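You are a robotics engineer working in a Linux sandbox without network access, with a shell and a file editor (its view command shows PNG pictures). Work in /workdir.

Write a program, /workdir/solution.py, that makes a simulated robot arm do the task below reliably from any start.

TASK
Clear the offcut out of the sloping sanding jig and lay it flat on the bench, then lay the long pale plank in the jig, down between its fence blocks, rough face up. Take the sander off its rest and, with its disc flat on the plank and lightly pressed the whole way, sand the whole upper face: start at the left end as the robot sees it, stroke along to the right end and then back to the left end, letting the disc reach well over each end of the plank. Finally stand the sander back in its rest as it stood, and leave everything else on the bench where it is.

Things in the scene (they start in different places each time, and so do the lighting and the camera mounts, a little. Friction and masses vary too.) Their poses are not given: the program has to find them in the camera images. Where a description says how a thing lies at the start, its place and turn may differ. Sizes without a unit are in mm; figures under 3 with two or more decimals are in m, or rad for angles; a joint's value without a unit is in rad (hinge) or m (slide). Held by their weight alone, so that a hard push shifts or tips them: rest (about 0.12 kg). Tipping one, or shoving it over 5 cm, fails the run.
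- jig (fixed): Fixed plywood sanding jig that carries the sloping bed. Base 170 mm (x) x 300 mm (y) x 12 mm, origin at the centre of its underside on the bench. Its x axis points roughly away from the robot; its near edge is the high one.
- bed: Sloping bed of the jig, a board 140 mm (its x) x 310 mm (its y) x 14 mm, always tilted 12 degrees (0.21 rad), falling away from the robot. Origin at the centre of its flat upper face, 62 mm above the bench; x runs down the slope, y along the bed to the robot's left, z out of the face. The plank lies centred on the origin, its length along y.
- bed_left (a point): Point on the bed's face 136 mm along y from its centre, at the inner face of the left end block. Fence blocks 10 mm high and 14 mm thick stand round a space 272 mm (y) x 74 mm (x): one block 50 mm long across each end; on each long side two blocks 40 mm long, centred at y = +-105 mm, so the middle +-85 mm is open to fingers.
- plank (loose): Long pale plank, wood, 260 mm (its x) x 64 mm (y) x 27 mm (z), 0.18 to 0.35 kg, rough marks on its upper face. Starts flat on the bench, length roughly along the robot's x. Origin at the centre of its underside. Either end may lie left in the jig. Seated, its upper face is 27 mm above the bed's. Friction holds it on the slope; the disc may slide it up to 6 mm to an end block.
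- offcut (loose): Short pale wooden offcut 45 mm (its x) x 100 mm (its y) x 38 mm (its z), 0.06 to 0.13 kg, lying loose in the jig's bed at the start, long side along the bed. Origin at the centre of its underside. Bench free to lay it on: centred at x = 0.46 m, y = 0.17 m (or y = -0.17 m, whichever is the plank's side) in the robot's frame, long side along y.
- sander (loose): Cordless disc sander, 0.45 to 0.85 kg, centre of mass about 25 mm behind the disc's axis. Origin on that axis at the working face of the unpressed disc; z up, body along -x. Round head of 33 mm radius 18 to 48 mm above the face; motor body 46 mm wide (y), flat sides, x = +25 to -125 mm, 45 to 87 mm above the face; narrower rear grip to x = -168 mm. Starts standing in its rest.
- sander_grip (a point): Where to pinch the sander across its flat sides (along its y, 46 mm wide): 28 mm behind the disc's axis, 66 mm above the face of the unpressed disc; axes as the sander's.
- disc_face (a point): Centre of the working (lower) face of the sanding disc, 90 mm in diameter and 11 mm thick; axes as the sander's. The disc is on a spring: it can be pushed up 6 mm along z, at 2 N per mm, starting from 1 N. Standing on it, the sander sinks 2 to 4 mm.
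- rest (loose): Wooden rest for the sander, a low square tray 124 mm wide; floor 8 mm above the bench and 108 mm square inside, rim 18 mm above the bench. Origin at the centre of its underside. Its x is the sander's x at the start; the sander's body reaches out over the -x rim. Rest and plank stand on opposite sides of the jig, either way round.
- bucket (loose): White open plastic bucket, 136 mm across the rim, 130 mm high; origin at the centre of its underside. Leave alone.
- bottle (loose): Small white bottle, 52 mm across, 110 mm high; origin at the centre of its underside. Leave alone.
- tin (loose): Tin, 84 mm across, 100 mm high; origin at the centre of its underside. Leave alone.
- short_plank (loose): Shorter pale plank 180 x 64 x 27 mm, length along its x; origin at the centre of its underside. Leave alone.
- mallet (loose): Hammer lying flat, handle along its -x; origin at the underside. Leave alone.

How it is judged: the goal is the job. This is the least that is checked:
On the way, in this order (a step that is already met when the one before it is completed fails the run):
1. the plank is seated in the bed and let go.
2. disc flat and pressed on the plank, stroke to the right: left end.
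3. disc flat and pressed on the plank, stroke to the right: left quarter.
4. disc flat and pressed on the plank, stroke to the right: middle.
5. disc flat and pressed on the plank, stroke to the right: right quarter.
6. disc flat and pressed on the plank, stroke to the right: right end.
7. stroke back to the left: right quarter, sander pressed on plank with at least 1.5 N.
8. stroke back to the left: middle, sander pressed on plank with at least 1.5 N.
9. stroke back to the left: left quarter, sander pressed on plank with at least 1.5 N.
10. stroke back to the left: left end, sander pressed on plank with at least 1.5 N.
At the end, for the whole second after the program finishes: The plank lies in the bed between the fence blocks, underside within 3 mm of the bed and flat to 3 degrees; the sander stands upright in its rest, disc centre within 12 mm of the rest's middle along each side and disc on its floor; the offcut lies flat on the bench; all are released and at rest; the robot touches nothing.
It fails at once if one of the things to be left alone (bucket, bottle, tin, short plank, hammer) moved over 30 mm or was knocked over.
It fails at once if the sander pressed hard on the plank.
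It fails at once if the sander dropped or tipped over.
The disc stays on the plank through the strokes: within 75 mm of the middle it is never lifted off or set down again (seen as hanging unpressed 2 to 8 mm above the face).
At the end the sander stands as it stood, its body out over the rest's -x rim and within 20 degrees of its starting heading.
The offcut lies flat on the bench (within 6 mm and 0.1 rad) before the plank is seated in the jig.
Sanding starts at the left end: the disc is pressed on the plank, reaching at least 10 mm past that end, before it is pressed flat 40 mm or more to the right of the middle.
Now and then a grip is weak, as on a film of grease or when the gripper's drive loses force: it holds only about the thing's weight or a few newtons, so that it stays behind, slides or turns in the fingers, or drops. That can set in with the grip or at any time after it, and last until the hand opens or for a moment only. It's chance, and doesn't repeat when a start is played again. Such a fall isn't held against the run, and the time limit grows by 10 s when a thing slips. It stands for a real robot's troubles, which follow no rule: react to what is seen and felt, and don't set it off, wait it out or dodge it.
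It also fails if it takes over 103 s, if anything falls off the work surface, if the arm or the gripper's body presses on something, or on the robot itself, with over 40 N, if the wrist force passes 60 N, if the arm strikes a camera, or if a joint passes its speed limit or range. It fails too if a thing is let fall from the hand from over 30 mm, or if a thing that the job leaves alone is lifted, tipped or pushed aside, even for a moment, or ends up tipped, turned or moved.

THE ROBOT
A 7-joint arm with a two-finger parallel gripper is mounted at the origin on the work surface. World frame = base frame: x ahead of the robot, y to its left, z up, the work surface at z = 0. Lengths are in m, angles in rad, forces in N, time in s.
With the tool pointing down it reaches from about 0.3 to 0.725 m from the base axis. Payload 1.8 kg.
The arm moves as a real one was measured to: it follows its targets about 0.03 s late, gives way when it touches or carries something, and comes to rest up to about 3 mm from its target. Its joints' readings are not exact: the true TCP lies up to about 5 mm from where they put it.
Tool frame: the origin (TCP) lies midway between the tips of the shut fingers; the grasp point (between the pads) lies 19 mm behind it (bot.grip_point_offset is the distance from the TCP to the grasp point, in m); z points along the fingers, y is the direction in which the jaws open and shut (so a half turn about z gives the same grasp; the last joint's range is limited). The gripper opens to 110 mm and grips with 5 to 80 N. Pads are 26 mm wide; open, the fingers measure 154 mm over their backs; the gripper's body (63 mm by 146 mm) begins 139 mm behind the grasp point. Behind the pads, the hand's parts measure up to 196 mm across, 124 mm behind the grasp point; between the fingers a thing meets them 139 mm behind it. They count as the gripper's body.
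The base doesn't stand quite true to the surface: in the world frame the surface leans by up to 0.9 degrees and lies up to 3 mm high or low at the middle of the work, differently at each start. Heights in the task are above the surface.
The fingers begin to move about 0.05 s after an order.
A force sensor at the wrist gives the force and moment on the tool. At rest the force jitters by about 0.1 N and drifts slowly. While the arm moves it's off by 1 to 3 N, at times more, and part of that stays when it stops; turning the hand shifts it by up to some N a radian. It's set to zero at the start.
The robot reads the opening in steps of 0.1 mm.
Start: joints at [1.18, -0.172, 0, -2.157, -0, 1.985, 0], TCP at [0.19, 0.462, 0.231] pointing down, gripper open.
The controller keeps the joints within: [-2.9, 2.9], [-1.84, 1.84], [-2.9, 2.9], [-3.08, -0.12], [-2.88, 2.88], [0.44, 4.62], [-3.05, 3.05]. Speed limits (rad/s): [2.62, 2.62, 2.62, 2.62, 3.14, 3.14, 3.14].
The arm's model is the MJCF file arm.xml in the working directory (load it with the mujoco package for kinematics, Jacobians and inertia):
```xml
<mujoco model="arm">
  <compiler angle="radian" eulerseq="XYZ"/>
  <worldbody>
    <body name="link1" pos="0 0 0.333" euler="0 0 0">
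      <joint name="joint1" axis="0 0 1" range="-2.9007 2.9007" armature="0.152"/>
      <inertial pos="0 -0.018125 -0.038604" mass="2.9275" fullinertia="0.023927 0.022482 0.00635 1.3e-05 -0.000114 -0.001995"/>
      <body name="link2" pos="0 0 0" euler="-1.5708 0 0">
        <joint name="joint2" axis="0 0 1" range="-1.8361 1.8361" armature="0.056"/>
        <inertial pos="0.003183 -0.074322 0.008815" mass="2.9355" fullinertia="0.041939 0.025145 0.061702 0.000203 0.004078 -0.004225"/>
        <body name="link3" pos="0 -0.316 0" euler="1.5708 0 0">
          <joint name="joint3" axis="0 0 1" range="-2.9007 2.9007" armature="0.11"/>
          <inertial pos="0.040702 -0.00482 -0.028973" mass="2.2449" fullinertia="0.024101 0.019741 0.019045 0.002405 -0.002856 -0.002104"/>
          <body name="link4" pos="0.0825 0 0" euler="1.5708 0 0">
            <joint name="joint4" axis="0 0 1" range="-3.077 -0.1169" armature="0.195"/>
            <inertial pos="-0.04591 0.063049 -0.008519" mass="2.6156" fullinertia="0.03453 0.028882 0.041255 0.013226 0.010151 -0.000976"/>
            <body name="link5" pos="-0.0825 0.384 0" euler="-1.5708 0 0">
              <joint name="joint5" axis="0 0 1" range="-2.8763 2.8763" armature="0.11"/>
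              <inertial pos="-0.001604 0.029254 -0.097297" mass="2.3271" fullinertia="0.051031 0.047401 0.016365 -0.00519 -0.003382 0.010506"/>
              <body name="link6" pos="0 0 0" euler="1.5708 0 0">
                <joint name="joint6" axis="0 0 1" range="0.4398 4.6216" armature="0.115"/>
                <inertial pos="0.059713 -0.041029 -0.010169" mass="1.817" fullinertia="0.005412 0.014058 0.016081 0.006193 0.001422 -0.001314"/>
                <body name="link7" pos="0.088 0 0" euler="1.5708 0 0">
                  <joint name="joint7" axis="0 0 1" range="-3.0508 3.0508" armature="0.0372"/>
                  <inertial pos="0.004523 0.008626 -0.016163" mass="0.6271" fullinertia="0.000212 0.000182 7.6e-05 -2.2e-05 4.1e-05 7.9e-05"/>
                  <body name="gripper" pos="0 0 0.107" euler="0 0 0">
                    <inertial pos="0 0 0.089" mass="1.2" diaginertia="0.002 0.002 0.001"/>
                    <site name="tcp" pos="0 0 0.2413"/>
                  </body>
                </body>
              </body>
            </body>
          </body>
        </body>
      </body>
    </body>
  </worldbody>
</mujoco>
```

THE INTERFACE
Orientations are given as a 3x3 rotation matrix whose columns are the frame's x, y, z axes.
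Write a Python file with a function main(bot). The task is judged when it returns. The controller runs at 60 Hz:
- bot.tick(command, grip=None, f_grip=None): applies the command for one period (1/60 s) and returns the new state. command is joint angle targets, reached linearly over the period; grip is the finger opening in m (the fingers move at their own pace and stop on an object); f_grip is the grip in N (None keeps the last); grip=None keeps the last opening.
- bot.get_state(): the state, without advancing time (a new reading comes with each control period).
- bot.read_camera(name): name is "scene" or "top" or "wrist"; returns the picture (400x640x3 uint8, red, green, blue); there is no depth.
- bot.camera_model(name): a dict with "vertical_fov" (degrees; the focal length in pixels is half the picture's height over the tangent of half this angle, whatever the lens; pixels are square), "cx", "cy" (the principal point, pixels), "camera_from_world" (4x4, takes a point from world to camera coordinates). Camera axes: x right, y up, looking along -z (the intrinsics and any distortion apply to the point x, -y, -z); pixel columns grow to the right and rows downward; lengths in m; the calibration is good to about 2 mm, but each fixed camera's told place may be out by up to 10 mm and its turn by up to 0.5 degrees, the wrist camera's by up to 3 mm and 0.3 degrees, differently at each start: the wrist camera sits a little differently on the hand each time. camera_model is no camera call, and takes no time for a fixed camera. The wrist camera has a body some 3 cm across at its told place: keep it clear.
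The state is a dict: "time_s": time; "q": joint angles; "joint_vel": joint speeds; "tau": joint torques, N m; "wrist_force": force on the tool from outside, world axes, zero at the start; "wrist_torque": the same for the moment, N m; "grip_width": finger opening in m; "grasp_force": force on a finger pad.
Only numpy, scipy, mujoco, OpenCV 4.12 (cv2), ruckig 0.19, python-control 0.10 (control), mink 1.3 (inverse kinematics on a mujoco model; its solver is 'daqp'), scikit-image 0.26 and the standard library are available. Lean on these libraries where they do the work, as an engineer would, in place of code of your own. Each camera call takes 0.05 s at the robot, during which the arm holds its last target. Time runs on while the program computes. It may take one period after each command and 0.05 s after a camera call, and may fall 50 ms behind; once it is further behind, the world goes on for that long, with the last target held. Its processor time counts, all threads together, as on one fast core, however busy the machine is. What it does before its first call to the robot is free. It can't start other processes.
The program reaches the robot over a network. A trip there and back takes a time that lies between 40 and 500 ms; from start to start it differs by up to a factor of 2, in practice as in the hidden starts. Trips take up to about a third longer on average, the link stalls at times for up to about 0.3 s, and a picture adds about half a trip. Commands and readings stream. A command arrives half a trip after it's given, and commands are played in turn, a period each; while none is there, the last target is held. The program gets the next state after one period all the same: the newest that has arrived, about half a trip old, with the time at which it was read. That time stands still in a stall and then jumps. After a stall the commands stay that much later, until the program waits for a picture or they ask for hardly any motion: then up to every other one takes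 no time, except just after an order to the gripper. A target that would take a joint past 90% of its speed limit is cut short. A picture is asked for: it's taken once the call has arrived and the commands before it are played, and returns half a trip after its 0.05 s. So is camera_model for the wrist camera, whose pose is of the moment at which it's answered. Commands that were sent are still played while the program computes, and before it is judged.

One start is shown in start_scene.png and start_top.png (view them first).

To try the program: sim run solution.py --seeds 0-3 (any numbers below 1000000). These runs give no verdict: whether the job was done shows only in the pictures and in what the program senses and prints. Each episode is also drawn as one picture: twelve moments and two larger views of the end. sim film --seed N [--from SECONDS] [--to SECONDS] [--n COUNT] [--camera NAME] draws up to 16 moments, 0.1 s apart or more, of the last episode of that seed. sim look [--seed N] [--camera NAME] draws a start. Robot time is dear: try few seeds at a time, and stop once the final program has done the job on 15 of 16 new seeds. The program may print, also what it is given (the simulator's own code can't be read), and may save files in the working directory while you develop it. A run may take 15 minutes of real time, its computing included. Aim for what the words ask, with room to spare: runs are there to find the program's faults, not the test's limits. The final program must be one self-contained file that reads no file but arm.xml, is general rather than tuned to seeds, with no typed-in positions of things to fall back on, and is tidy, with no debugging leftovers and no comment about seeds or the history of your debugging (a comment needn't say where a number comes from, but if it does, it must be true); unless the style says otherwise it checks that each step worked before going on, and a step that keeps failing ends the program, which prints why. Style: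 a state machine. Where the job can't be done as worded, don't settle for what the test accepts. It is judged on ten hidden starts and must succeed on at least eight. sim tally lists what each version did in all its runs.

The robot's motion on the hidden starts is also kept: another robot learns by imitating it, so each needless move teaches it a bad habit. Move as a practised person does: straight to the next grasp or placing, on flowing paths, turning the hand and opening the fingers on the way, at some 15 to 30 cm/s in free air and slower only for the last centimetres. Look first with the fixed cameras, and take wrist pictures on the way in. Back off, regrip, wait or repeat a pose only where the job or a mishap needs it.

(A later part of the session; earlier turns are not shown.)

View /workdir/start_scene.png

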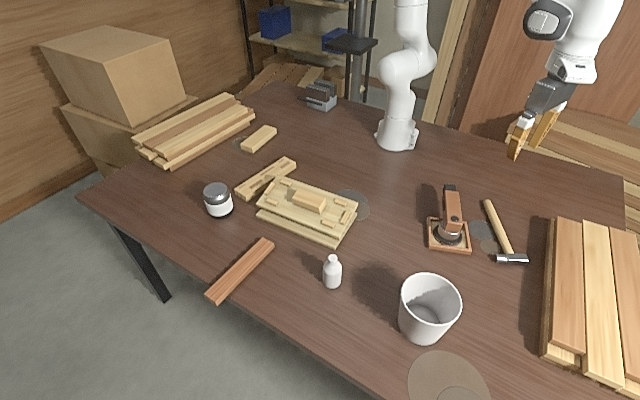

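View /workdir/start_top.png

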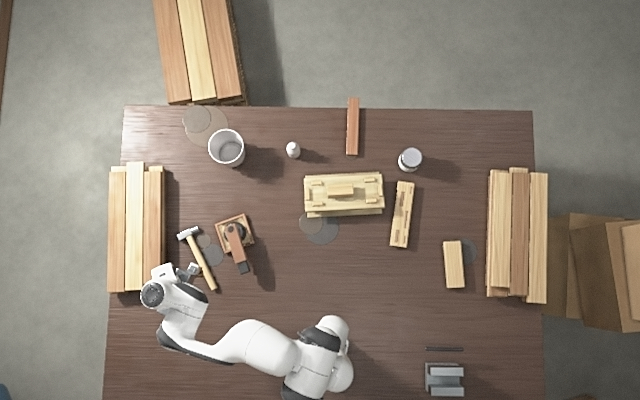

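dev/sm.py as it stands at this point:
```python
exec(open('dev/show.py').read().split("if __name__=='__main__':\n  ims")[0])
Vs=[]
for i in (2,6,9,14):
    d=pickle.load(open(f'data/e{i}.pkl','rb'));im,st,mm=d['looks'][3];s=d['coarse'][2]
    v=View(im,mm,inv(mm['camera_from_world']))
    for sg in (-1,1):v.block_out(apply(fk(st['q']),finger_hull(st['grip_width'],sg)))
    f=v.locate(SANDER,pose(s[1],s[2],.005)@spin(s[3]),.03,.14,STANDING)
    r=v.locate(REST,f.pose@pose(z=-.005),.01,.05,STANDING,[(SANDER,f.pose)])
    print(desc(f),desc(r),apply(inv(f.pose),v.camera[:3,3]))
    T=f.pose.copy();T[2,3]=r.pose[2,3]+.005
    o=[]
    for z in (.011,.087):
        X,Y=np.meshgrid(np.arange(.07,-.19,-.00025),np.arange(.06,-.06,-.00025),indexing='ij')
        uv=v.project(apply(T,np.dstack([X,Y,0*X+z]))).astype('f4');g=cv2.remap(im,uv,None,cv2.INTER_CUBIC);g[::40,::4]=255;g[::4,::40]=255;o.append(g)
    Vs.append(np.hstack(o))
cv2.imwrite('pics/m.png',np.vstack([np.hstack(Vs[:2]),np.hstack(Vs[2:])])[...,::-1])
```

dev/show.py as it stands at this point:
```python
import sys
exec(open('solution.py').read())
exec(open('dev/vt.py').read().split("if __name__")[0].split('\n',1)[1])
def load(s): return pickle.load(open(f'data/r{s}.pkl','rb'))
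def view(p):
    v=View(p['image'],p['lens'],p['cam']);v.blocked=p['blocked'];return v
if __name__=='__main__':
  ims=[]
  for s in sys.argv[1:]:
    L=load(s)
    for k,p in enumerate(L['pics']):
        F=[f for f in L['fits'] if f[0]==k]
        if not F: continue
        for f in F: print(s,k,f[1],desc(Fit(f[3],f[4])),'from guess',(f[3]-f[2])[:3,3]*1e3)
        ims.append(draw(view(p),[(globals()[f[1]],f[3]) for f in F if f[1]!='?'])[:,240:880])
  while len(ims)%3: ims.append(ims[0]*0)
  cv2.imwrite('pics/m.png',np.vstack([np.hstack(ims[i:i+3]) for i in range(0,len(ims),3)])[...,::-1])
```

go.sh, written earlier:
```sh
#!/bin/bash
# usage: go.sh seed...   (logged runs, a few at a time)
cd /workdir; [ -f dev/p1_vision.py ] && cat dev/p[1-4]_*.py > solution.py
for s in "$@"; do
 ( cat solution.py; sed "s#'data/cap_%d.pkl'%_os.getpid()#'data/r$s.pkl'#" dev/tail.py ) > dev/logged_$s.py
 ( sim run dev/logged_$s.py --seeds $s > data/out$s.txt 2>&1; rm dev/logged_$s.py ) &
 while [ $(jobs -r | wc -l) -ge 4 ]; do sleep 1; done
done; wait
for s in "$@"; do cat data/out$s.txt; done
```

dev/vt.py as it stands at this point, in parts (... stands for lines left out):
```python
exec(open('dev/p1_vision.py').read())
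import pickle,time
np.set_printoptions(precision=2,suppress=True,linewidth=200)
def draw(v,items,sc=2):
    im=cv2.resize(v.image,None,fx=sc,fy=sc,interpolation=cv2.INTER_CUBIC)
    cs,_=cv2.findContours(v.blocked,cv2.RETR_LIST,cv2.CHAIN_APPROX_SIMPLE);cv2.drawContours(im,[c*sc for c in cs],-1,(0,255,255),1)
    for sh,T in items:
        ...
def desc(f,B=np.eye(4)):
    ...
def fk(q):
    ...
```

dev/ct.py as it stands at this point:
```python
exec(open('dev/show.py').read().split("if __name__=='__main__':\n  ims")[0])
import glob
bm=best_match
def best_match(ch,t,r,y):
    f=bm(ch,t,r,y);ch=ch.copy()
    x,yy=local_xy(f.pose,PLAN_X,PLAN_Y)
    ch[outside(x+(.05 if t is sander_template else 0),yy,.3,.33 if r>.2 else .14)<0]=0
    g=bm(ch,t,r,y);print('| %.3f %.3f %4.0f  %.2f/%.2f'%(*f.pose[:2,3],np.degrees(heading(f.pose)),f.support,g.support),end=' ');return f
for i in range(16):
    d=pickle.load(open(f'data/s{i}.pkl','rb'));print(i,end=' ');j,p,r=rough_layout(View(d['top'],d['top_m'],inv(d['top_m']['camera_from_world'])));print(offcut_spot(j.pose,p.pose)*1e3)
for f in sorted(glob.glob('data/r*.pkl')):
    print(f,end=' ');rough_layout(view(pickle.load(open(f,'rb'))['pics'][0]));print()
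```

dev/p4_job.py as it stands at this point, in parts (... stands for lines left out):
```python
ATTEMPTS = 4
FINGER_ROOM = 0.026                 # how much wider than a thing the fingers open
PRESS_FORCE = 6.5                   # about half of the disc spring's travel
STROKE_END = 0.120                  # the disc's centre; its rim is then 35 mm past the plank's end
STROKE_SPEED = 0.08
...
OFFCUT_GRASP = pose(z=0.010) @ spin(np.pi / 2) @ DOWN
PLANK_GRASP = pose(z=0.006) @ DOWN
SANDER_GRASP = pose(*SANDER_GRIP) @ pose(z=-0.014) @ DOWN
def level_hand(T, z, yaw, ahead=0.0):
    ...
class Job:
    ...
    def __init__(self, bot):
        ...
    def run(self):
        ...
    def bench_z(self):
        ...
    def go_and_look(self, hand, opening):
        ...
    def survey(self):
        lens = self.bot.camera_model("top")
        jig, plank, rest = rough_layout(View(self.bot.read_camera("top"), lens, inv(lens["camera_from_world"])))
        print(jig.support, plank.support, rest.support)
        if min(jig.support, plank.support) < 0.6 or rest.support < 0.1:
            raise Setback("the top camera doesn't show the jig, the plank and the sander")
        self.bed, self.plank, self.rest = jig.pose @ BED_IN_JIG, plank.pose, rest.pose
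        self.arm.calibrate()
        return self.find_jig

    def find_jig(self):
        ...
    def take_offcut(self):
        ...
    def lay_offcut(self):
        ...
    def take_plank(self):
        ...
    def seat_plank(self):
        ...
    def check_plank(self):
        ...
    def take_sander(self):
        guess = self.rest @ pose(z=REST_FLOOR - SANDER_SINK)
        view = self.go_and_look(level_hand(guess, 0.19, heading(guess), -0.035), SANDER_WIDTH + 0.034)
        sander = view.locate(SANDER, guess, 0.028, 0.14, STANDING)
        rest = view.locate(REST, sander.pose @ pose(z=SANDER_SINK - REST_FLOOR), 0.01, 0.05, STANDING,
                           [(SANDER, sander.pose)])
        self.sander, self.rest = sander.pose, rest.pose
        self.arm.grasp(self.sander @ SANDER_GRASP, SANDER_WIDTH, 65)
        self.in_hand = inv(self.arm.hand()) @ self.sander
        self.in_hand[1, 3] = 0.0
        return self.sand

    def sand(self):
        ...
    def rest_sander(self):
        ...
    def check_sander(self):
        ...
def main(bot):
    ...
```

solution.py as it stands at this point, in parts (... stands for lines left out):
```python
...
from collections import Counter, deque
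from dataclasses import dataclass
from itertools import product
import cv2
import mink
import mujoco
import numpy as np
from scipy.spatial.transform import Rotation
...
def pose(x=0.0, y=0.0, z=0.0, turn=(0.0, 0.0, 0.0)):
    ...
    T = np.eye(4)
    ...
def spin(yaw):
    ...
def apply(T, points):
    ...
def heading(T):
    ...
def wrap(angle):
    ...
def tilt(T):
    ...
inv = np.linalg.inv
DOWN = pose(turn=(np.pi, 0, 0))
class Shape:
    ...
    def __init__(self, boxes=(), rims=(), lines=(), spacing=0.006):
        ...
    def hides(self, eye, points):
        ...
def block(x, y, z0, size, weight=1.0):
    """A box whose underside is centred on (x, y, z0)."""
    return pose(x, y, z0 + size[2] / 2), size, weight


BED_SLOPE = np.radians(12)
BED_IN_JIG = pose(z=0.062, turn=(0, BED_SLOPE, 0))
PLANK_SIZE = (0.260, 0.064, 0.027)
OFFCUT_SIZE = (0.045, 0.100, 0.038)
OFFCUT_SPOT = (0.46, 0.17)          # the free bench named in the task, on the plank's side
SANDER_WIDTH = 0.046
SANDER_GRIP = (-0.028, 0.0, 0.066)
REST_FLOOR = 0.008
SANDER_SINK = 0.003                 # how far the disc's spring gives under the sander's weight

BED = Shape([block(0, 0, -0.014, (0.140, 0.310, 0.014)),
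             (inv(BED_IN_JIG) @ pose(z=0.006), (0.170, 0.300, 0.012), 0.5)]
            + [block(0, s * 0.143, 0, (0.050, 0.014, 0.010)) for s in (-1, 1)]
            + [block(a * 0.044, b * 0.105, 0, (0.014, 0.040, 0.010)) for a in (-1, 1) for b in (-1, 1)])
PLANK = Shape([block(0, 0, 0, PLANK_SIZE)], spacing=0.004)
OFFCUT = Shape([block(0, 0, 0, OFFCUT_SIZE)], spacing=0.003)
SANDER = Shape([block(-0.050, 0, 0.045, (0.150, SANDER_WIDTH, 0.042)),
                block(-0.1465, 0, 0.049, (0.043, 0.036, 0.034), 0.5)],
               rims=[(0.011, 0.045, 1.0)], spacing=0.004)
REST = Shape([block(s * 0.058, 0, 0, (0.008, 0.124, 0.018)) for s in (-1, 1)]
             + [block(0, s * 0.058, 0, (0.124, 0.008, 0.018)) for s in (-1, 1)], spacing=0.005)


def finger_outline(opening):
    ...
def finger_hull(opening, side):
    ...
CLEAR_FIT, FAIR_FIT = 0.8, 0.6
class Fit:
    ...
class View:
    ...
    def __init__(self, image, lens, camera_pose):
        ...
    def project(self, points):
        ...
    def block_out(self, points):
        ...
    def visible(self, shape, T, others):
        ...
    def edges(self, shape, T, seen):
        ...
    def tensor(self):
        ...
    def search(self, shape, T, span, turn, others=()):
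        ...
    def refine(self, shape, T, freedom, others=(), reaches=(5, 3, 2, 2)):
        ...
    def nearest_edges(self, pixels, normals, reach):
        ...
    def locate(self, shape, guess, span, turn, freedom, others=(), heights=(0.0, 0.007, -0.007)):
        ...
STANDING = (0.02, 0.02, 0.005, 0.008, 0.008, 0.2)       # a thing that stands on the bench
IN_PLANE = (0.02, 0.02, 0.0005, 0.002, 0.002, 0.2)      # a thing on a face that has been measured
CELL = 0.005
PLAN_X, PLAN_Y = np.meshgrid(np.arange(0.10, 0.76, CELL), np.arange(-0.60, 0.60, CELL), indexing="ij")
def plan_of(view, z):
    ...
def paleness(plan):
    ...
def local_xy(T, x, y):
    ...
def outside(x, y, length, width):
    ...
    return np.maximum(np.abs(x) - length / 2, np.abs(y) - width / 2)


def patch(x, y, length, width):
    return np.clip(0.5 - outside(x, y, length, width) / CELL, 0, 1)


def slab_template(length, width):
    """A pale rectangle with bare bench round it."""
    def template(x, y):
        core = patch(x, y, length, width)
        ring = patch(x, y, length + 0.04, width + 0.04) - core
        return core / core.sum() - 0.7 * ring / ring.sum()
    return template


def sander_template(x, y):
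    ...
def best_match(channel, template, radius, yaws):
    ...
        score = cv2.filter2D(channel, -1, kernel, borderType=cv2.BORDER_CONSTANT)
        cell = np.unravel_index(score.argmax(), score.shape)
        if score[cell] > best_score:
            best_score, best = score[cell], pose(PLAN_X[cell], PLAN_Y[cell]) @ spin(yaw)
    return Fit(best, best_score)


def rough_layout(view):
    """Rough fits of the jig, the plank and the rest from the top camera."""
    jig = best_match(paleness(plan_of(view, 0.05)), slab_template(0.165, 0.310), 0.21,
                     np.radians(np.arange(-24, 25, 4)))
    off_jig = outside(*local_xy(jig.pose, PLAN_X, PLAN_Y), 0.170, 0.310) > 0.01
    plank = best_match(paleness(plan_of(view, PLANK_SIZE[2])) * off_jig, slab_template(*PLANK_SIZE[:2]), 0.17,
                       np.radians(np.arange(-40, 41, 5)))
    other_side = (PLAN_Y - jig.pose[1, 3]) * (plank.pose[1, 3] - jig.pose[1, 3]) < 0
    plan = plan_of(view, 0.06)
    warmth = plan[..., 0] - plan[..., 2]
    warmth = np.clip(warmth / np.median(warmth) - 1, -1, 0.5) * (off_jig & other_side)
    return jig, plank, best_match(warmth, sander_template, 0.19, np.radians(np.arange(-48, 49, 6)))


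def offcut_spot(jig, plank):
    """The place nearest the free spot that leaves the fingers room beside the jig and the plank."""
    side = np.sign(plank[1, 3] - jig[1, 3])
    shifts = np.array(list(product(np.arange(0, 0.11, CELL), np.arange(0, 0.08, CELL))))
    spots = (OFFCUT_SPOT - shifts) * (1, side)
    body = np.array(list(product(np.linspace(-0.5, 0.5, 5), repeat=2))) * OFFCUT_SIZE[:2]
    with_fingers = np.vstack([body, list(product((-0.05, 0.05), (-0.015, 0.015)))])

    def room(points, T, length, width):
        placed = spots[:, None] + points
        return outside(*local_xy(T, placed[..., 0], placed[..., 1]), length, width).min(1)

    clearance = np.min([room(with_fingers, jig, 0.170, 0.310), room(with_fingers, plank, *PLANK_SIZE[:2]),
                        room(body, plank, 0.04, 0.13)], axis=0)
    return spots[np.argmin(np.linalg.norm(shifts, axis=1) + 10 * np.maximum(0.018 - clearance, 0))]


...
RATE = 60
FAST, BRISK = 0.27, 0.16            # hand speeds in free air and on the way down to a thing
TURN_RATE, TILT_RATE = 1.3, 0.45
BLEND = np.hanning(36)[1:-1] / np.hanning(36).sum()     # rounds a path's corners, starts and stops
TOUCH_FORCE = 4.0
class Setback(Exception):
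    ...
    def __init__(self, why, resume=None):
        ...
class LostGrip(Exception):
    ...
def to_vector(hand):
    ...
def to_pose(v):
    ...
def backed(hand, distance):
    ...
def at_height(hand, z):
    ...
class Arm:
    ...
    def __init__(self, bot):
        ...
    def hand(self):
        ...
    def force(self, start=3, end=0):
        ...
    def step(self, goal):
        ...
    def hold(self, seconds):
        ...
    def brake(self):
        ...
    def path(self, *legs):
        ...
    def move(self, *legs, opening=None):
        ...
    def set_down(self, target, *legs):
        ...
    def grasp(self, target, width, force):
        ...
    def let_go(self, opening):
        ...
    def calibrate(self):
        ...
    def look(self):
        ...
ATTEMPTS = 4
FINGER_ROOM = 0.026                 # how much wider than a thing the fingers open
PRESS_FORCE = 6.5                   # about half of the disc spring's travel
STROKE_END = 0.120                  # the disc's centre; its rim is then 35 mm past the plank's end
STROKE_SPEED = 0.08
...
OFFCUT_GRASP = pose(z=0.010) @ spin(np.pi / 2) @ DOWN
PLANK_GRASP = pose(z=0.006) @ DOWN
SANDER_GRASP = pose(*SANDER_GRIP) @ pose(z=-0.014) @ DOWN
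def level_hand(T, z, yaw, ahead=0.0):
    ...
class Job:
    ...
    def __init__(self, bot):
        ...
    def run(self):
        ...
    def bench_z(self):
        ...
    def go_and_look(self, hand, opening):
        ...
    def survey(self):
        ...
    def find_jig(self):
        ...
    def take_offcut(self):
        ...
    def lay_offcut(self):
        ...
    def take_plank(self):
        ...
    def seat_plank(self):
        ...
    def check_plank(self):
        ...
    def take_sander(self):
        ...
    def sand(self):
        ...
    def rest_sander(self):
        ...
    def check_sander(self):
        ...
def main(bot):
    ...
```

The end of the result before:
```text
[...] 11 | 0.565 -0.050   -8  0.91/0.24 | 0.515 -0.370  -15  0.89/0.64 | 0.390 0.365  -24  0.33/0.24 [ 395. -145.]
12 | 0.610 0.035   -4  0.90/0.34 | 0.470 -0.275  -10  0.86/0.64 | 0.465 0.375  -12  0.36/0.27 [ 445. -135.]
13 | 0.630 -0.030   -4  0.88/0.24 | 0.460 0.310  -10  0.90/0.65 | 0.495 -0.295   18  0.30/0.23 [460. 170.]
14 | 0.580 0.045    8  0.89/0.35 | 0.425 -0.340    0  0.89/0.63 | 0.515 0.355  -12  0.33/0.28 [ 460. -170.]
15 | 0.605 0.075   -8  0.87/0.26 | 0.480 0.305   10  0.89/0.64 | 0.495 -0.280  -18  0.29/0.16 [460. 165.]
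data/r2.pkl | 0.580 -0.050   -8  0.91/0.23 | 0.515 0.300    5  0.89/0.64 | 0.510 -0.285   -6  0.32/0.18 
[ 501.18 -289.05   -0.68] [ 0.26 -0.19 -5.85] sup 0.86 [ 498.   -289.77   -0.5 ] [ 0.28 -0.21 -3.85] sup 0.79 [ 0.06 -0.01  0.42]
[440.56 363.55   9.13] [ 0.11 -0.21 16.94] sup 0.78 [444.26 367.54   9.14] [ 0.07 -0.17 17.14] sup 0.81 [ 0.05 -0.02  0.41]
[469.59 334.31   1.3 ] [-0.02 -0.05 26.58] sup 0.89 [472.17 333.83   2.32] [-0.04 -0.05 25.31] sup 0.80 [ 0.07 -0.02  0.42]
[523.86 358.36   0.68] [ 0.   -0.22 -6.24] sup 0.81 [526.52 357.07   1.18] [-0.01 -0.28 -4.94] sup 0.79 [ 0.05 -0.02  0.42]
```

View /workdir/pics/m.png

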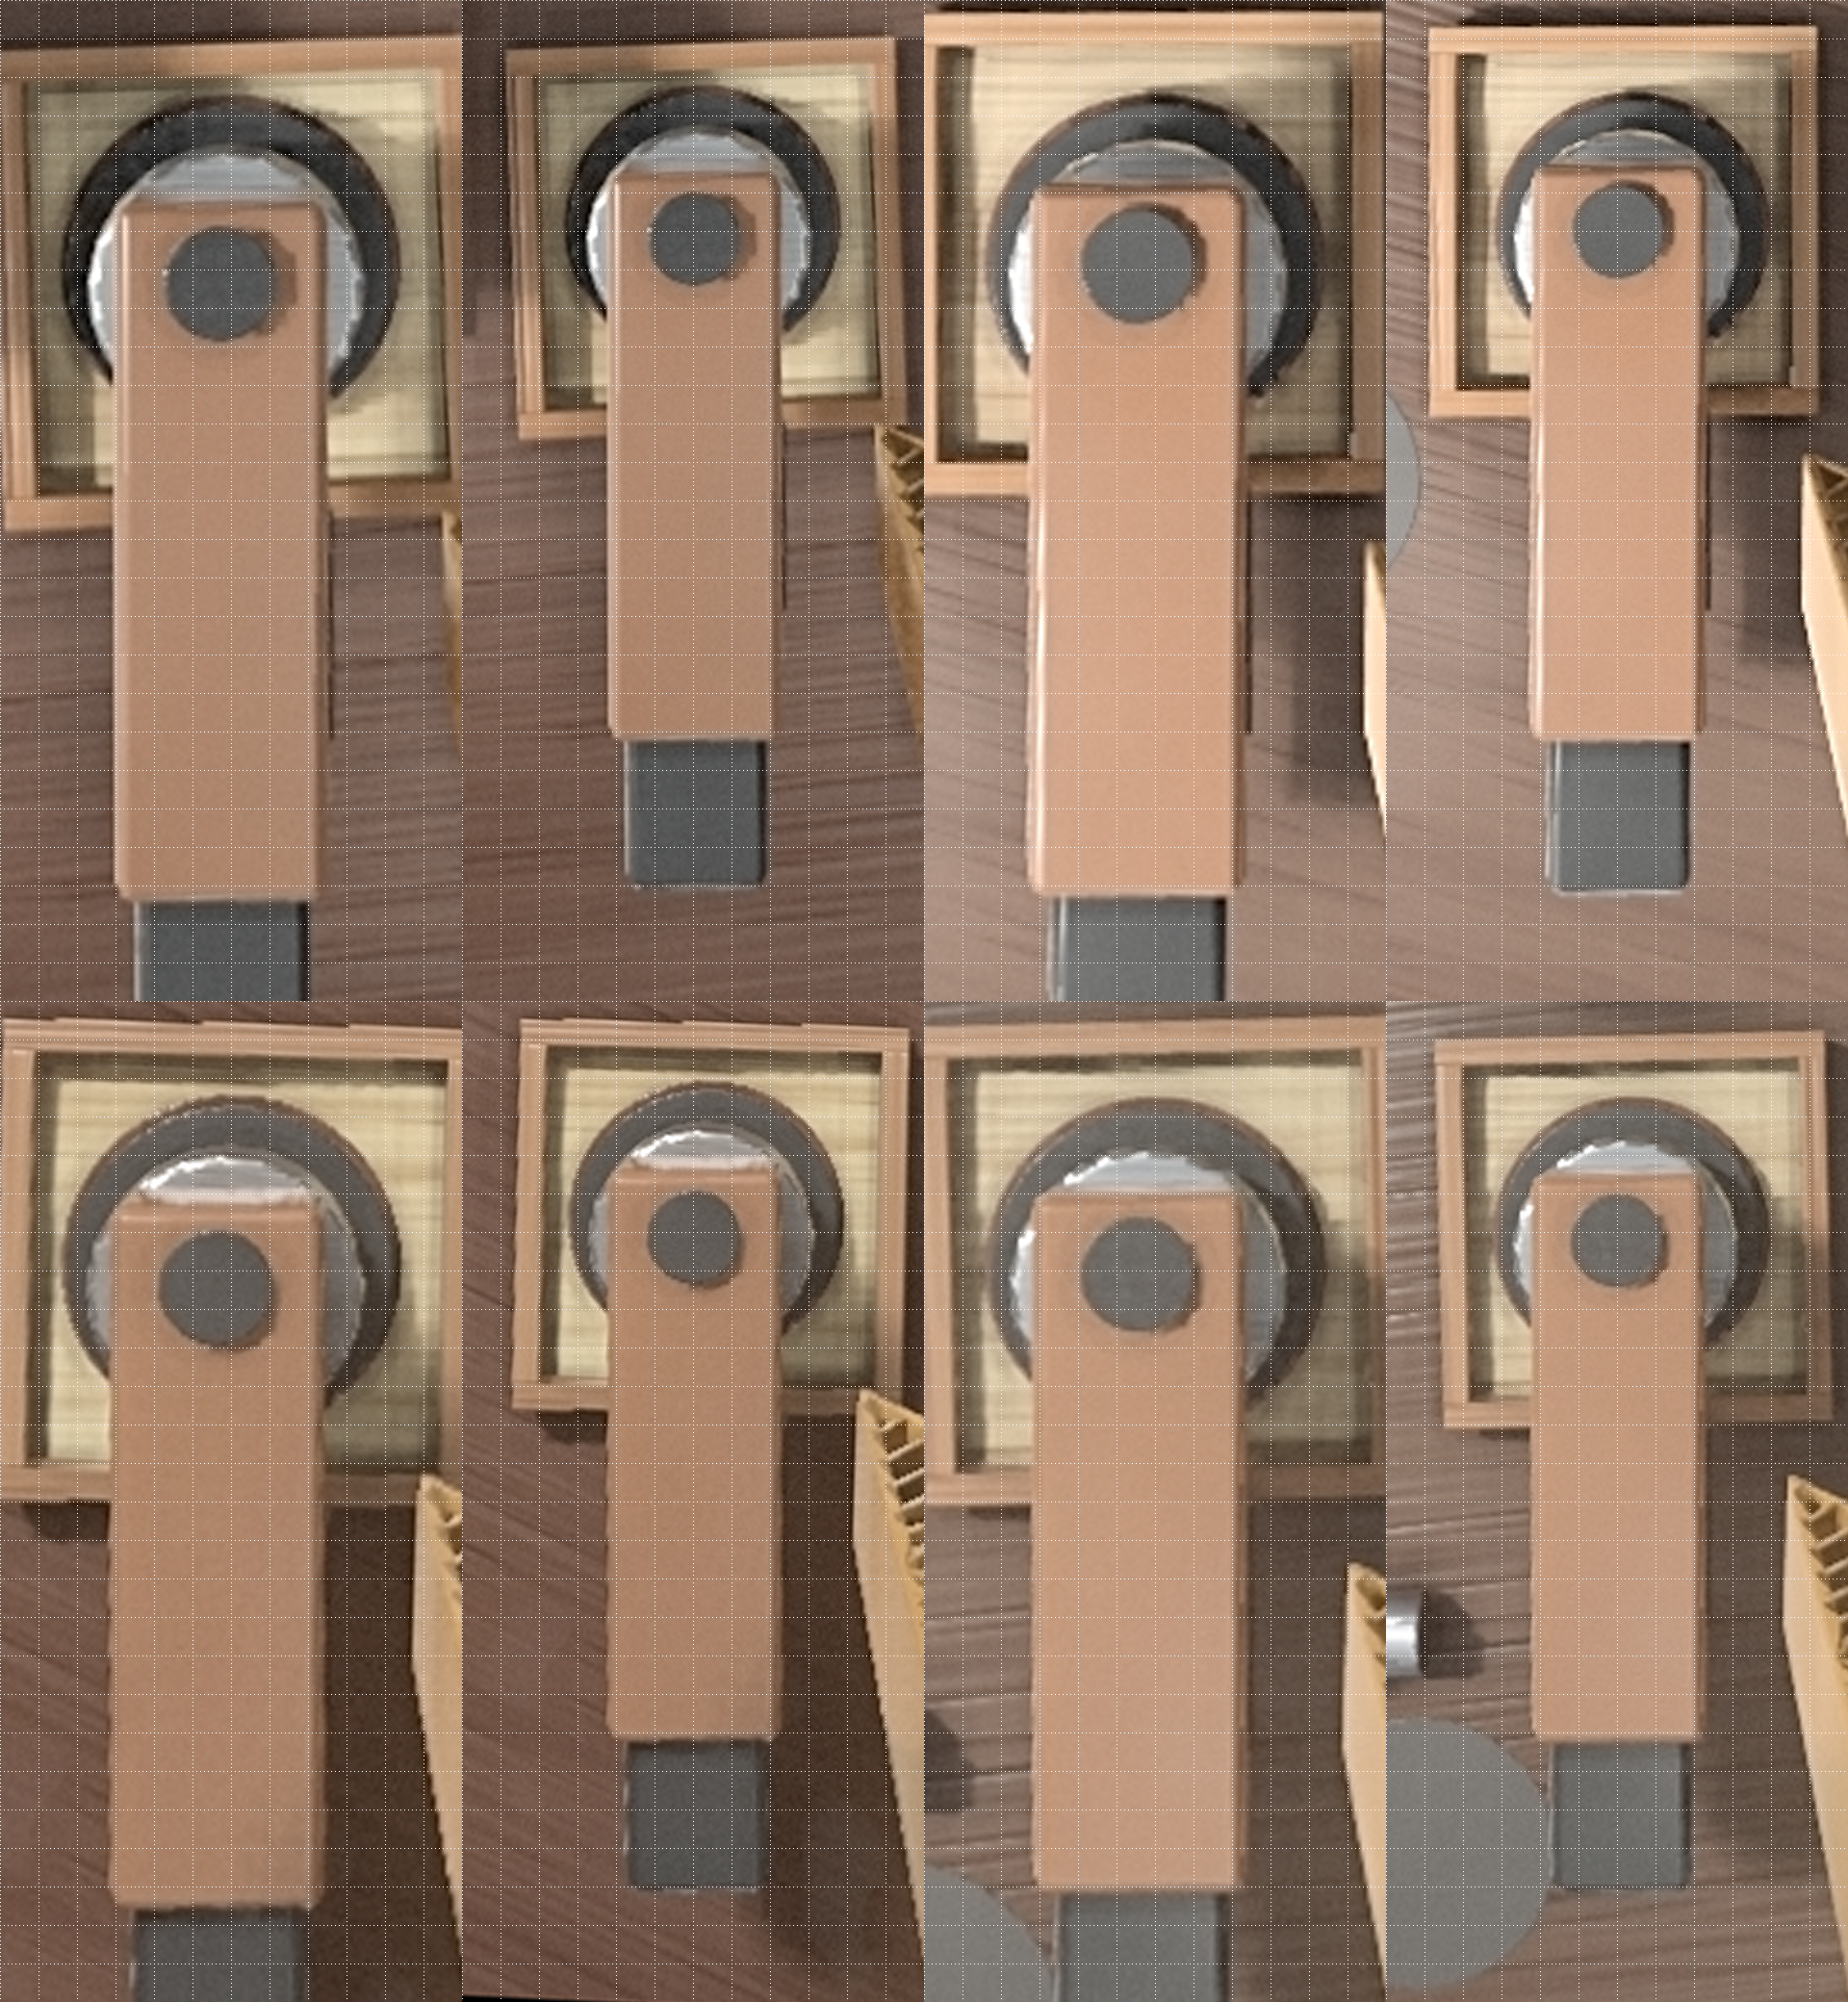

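```bash
cd /workdir; python - <<'E'
s=open('dev/p2_plan.py').read()
a=s.index('def slab_template');b=s.index('def rough_layout')
s=s[:a]+'''def contrast(high, low, share=1.0):
    """A kernel for the mean over one region less (a share of) the mean over another."""
    return (high / high.sum() - share * low / low.sum()).astype(np.float32)


def slab_template(length, width):
    """A pale rectangle with bare bench round it."""
    def template(x, y):
        core = patch(x, y, length, width)
        return [contrast(core, patch(x, y, length + 0.04, width + 0.04) - core, 0.7)]
    return template


def sander_template(x, y):
    """The sander in its rest: a warm tray round a grey disc, a warm body, a grey rear grip."""
    around = 1 - patch(x + 0.050, y, 0.150, SANDER_WIDTH + 0.01)
    disc = (np.hypot(x, y) < 0.045) * around
    tray = patch(x, y, 0.124, 0.124) * around - disc
    bench = patch(x, y, 0.160, 0.160) * (1 - patch(x, y, 0.130, 0.130)) * around
    body = patch(x + 0.065, y, 0.110, 0.040)
    return [contrast(tray, bench + disc), contrast(body, patch(x + 0.1, y, 0.06, 0.09) * around),
            contrast(body, patch(x + 0.1465, y, 0.040, 0.030), 1.0) / 2]


def best_match(channel, template, radius, yaws):
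    """The level pose at which the worst-matched part of a template matches the plan best."""
    n = int(radius / CELL)
    x, y = np.mgrid[-n:n + 1, -n:n + 1] * CELL
    best = Fit(np.eye(4), -np.inf)
    for yaw in yaws:
        parts = [cv2.filter2D(channel, -1, kernel, borderType=cv2.BORDER_CONSTANT)
                 for kernel in template(*local_xy(spin(yaw), x, y))]
        score = (np.min(parts, axis=0) + np.mean(parts, axis=0)) / 2
        cell = np.unravel_index(score.argmax(), score.shape)
        if score[cell] > best.support:
            best = Fit(pose(PLAN_X[cell], PLAN_Y[cell]) @ spin(yaw), score[cell])
    return best


'''+s[b:]
s=s.replace("0.030), 1.0) / 2","0.030)) / 2").replace("The level pose at which the worst-matched part of a template matches the plan best.","The level pose at which a template matches the plan best, its worst part counting most.")
open('dev/p2_plan.py','w').write(s)
s=open('dev/p1_vision.py').read()
s=s.replace('''SANDER = Shape([block(-0.050, 0, 0.045, (0.150, SANDER_WIDTH, 0.042)),''','''SANDER = Shape([block(-0.050, 0, 0.046, (0.148, 0.045, 0.040)),''')
s=s.replace("rims=[(0.011, 0.045, 1.0)]","rims=[(0.008, 0.045, 1.0), (0.048, 0.033, 0.5), (0.091, 0.012, 2.0)]")
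open('dev/p1_vision.py','w').write(s)
E
cat dev/p[1-4]_*.py > solution.py; time python dev/ct.py; python dev/sm.py
```

```text
0 | 0.565 -0.025   -8  0.93/0.37 | 0.430 -0.325    0  0.90/0.64 | 0.500 0.355    6  0.35/0.29 [ 390. -170.]
1 | 0.555 0.090    8  0.83/0.39 | 0.460 -0.270    5  0.89/0.63 | 0.405 0.355  -12  0.47/0.30 [ 450. -135.]
2 | 0.580 -0.050   -8  0.91/0.23 | 0.515 0.300    5  0.89/0.64 | 0.505 -0.285   -6  0.41/0.26 [460. 170.]
3 | 0.605 -0.040    0  0.91/0.38 | 0.480 -0.290   -5  0.92/0.64 | 0.425 0.275   12  0.37/0.32 [ 450. -150.]
4 | 0.600 0.000   -8  0.91/0.21 | 0.465 0.370   15  0.90/0.50 | 0.475 -0.330   30  0.46/0.25 [460. 170.]
5 | 0.615 -0.015   -4  0.88/0.23 | 0.445 0.360   10  0.91/0.62 | 0.535 -0.310   24  0.46/0.23 [460. 170.]
6 | 0.580 -0.025    0  0.91/0.27 | 0.555 -0.290  -15  0.89/0.64 | 0.440 0.350   12  0.32/0.26 [ 425. -150.]
7 | 0.585 0.015   -4  0.89/0.23 | 0.490 0.300  -10  0.79/0.63 | 0.550 -0.360    6  0.32/0.25 [440. 170.]
8 | 0.600 -0.015    4  0.92/0.29 | 0.500 -0.310  -10  0.92/0.64 | 0.490 0.250   18  0.32/0.28 [ 455. -170.]
9 | 0.575 -0.055    4  0.90/0.30 | 0.525 -0.310    5  0.91/0.64 | 0.480 0.330   24  0.41/0.27 [ 425. -170.]
10 | 0.600 -0.010   -8  0.91/0.24 | 0.550 -0.275   20  0.91/0.63 | 0.530 0.315   18  0.37/0.24 [ 425. -170.]
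11 | 0.565 -0.050   -8  0.91/0.24 | 0.515 -0.370  -15  0.89/0.64 | 0.390 0.365  -24  0.49/0.27 [ 395. -145.]
12 | 0.610 0.035   -4  0.90/0.34 | 0.470 -0.275  -10  0.86/0.64 | 0.460 0.375  -12  0.45/0.29 [ 445. -135.]
13 | 0.630 -0.030   -4  0.88/0.24 | 0.460 0.310  -10  0.90/0.65 | 0.495 -0.290   18  0.39/0.23 [460. 170.]
14 | 0.580 0.045    8  0.89/0.35 | 0.425 -0.340    0  0.89/0.63 | 0.520 0.355  -12  0.43/0.30 [ 460. -170.]
15 | 0.605 0.075   -8  0.87/0.26 | 0.480 0.305   10  0.89/0.64 | 0.495 -0.280  -18  0.39/0.21 [460. 165.]
data/r2.pkl | 0.580 -0.050   -8  0.91/0.23 | 0.515 0.300    5  0.89/0.64 | 0.505 -0.285   -6  0.41/0.26 
[ 501.59 -289.17    3.1 ] [ 0.27  0.16 -5.88] sup 0.70 [ 497.89 -289.75   -0.8 ] [ 0.3   0.12 -3.84] sup 0.79 [ 0.06 -0.01  0.42]
[440.75 364.35   6.39] [-0.04 -0.09 16.33] sup 0.69 [444.23 367.5    8.88] [-0.07 -0.05 17.15] sup 0.82 [ 0.05 -0.02  0.42]
[469.9  334.47   4.72] [ 0.01  0.05 26.68] sup 0.75 [472.12 333.81   1.98] [-0.    0.06 25.33] sup 0.77 [ 0.06 -0.02  0.42]
[523.98 358.29   4.21] [ 0.04  0.07 -6.23] sup 0.71 [526.48 357.09   0.86] [ 0.03 -0.01 -4.94] sup 0.79 [ 0.04 -0.02  0.42]

real	0m9.835s
user	0m10.377s
sys	0m0.152s
```

```bash
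cd /workdir; python - <<'E'
s=open('dev/p2_plan.py').read()
s=s.replace("(np.min(parts, axis=0) + np.mean(parts, axis=0)) / 2","np.min(parts, axis=0)").replace("The level pose at which a template matches the plan best, its worst part counting most.","The level pose at which the worst-matched part of a template matches the plan best.")
s=s.replace("0.030)) / 2","0.030)) / 3").replace("0.09) * around),","0.09) * around) / 2,")
open('dev/p2_plan.py','w').write(s)
E
cat dev/p[1-4]_*.py > solution.py; python dev/ct.py | cut -d'|' -f4
```

```text
 0.495 0.355   12  0.25/0.19 [ 390. -170.]
 0.405 0.350  -18  0.37/0.18 [ 450. -135.]
 0.505 -0.285    0  0.30/0.20 [460. 170.]
 0.420 0.275   12  0.25/0.24 [ 450. -150.]
 0.475 -0.335   30  0.31/0.12 [460. 170.]
 0.535 -0.310   24  0.32/0.17 [460. 170.]
 0.435 0.350    6  0.22/0.16 [ 425. -150.]
 0.550 -0.355   12  0.22/0.18 [440. 170.]
 0.490 0.250   18  0.22/0.20 [ 455. -170.]
 0.480 0.330   24  0.31/0.20 [ 425. -170.]
 0.530 0.315   18  0.25/0.16 [ 425. -170.]
 0.385 0.365  -24  0.38/0.16 [ 395. -145.]
 0.460 0.370  -12  0.34/0.22 [ 445. -135.]
 0.495 -0.290   24  0.29/0.18 [460. 170.]
 0.515 0.360  -12  0.31/0.17 [ 460. -170.]
 0.495 -0.280  -18  0.29/0.16 [460. 165.]
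 0.505 -0.285    0  0.30/0.20
```

```bash
cd /workdir; python - <<'E'
s=open('dev/p2_plan.py').read()
a=s.index('def contrast');b=s.index('def offcut_spot')
s=s[:a]+'''def contrast(high, low, share):
    """A kernel for the mean over one region less a share of the mean over another."""
    return (high / high.sum() - share * low / low.sum()).astype(np.float32)


def slab_template(length, width):
    """A pale rectangle with bare bench round it."""
    def template(x, y):
        core = patch(x, y, length, width)
        return [contrast(core, patch(x, y, length + 0.04, width + 0.04) - core, 0.7)]
    return template


def sander_template(x, y):
    """The sander in its rest, as kernels for wood (the tray), orange (the body) and grey (the rear grip)."""
    beside = 1 - patch(x + 0.050, y, 0.150, SANDER_WIDTH + 0.01)
    tray = patch(x, y, 0.124, 0.124) * (np.hypot(x, y) > 0.047) * beside
    return [contrast(tray, patch(x, y, 0.160, 0.160) * beside - tray, 0.5),
            contrast(patch(x + 0.065, y, 0.110, 0.040), patch(x + 0.1, y, 0.06, 0.09) * beside, 0.5),
            contrast(patch(x + 0.1465, y, 0.040, 0.030), patch(x + 0.1, y, 0.04, 0.04), 0.5)]


def best_match(channels, template, radius, yaws):
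    """The level pose at which a template's kernels, one to a channel, all match the plan best."""
    n = int(radius / CELL)
    x, y = np.mgrid[-n:n + 1, -n:n + 1] * CELL
    best = Fit(np.eye(4), -1.0)
    for yaw in yaws:
        parts = [cv2.filter2D(channel, -1, kernel, borderType=cv2.BORDER_CONSTANT)
                 for channel, kernel in zip(channels, template(*local_xy(spin(yaw), x, y)))]
        score = np.prod(np.maximum(parts, 0), axis=0)
        cell = np.unravel_index(score.argmax(), score.shape)
        if score[cell] > best.support:
            best = Fit(pose(PLAN_X[cell], PLAN_Y[cell]) @ spin(yaw), score[cell])
    return Fit(best.pose, best.support ** (1 / len(channels)))


def sander_channels(view):
    """Where the plan shows wood at the tray's height, and orange and grey at the sander's."""
    low, high = plan_of(view, 0.015), plan_of(view, 0.09)
    bench = np.median(low[..., 0] - low[..., 2])
    wood, warm = ((plan[..., 0] - plan[..., 2]) / bench for plan in (low, high))
    redder = (high[..., 0] - 2 * high[..., 1] + high[..., 2]) / bench
    return [np.clip(2 * (wood - 1.1), 0, 1), np.clip(3 * (warm - 1.1), 0, 1) * np.clip(4 * redder + 0.5, 0, 1),
            np.clip(2 * (0.9 - warm), 0, 1)]


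def rough_layout(view):
    """Rough fits of the jig, the plank and the rest from the top camera."""
    jig = best_match([paleness(plan_of(view, 0.05))], slab_template(0.165, 0.310), 0.21,
                     np.radians(np.arange(-24, 25, 4)))
    off_jig = outside(*local_xy(jig.pose, PLAN_X, PLAN_Y), 0.170, 0.310) > 0.01
    plank = best_match([paleness(plan_of(view, PLANK_SIZE[2])) * off_jig], slab_template(*PLANK_SIZE[:2]), 0.17,
                       np.radians(np.arange(-40, 41, 5)))
    rest = best_match([channel * off_jig for channel in sander_channels(view)], sander_template, 0.18,
                      np.radians(np.arange(-48, 49, 6)))
    return jig, plank, rest


'''+s[b:]
open('dev/p2_plan.py','w').write(s)
s=open('dev/ct.py').read()
s=s.replace('ch=ch.copy()','ch=[c.copy() for c in ch]').replace('    ch[outside','    for c in ch:c[outside');open('dev/ct.py','w').write(s)
E
cat dev/p[1-4]_*.py > solution.py; python dev/ct.py | cut -d'|' -f4
```

```text
 0.500 0.360   12  0.69/0.25 [ 390. -170.]
 0.405 0.355  -12  0.88/0.25 [ 450. -135.]
 0.510 -0.285   -6  0.67/0.35 [460. 170.]
 0.425 0.280   12  0.69/0.32 [ 450. -150.]
 0.475 -0.335   24  0.77/0.39 [460. 170.]
 0.535 -0.315   18  0.79/0.19 [460. 170.]
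 0.435 0.365   24  0.70/0.34 [ 425. -150.]
 0.555 -0.360    6  0.54/0.28 [440. 170.]
 0.495 0.255   18  0.67/0.23 [ 455. -170.]
 0.485 0.335   24  0.76/0.22 [ 425. -170.]
 0.530 0.315   18  0.76/0.22 [ 425. -170.]
 0.395 0.370  -18  0.80/0.19 [ 395. -145.]
 0.465 0.380   -6  0.86/0.26 [ 445. -135.]
 0.495 -0.290   18  0.66/0.21 [460. 170.]
 0.520 0.360   -6  0.82/0.19 [ 460. -170.]
 0.500 -0.280  -18  0.71/0.25 [460. 165.]
 0.510 -0.285   -6  0.67/0.35
```

```bash
cd /workdir; sed -i 's/guess, 0.028, 0.14, STANDING/guess, 0.028, 0.2, STANDING/; s/rest.support < 0.1/rest.support < 0.3/' dev/p4_job.py; dev/go.sh 2 6; python dev/show.py 6
```

View /workdir/pics/m.png

```text
seed 2: ran (39.28 s, 0.19 s of it while the program computed)
  peaks (forces smoothed over 0.04 s; joint_speed as a share of its limit): {'wrist_N': 10.75, 'joint_speed': 0.52}
  printed:
      0.0 s  survey
    0.9102474 0.8939448 0.66528285
      0.5 s  find_jig
      3.6 s  take_offcut
      5.3 s  lay_offcut
    [0.455 0.17 ] 0.0033503655959084364
      8.5 s  take_plank
    [ 0.0004 -0.0005  0.0056]
     12.4 s  seat_plank
    0.0008195149279044504
     16.0 s  check_plank
    [ 0.0033  0.001  -0.0043] [ 0.0004 -0.0008 -0.0015]
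     17.6 s  take_sander
     21.3 s  sand
    [[ 1.      0.0059 -0.0057 -0.0022]
     [-0.0059  1.      0.001   0.0002]
     [ 0.0057 -0.001   1.     -0.0038]
     [ 0.      0.      0.      1.    ]]
    [-0.1632 -0.156  -6.6854] -0.0007454011330512866
     32.2 s  rest_sander
    -0.0029668466273959984
     36.4 s  check_sander
    [0.0008 0.0054 0.0026]
     37.9 s  done
seed 2 drawn, picture: /workdir/pics/film_24_2.png
1 run
seed 6: ran (40.55 s, 0.2 s of it while the program computed)
  peaks (forces smoothed over 0.04 s; joint_speed as a share of its limit): {'wrist_N': 12.68, 'joint_speed': 0.52}
  printed:
      0.0 s  survey
    0.9137803 0.8888709 0.7029755
      0.6 s  find_jig
      3.8 s  take_offcut
      5.6 s  lay_offcut
    [ 0.435 -0.14 ] -0.0003097421588598905
      8.8 s  take_plank
    [ 0.     -0.0001  0.0058]
     13.2 s  seat_plank
    0.0012078302948554734
     17.2 s  check_plank
    [ 0.0003 -0.0012  0.0001] [-0.0034  0.0002  0.0102]
     18.9 s  take_sander
     23.0 s  sand
    [[ 0.9999  0.0027 -0.0148 -0.0002]
     [-0.0028  1.     -0.0017  0.0007]
     [ 0.0148  0.0017  0.9999  0.0012]
     [ 0.      0.      0.      1.    ]]
    [ 0.2223  0.0363 -4.9301] -0.00588174347673865
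     34.0 s  rest_sander
    -0.00651521763354
     37.9 s  check_sander
    [0.0003 0.0004 0.0046]
     39.1 s  done
seed 6 drawn, picture: /workdir/pics/film_25_6.png
1 run
6 2 BED [592.11 -11.63  66.99] [-0.06 12.23 -1.44] sup 0.85 from guess [12.11 13.37  4.99]
6 2 OFFCUT [592.84  -0.17  66.76] [-0.17 12.24 -2.  ] sup 0.73 from guess [ 0.73 11.46 -0.23]
6 3 PLANK [ 560.27 -275.79    5.61] [  0.02   0.   -13.42] sup 0.99 from guess [-6.85  0.84  0.62]
6 4 BED [592.44 -12.88  67.02] [ 0.18 12.21 -1.5 ] sup 0.91 from guess [ 0.32 -1.25  0.03]
6 4 PLANK [591.29 -12.66  77.71] [12.34 -0.17 88.38] sup 0.82 from guess [-1.14  0.22 10.69]
6 5 SANDER [441.97 365.89   8.04] [ 0.09  0.31 16.4 ] sup 0.71 from guess [ -5.15 -12.48  -1.96]
6 5 REST [444.41 369.42   7.48] [ 0.11  0.34 17.44] sup 0.76 from guess [2.47 3.53 4.44]
6 6 SANDER [609.65 109.92 129.38] [ 0.12 11.44 -1.61] sup 0.66 from guess [0.07 0.73 1.19]
6 7 SANDER [443.95 370.42  12.89] [ 0.34  0.52 17.95] sup 0.67 from guess [-0.49  1.01  0.41]
6 7 REST [443.78 369.96   8.3 ] [ 0.08  0.34 17.3 ] sup 0.78 from guess [-0.62  0.54  0.82]
```

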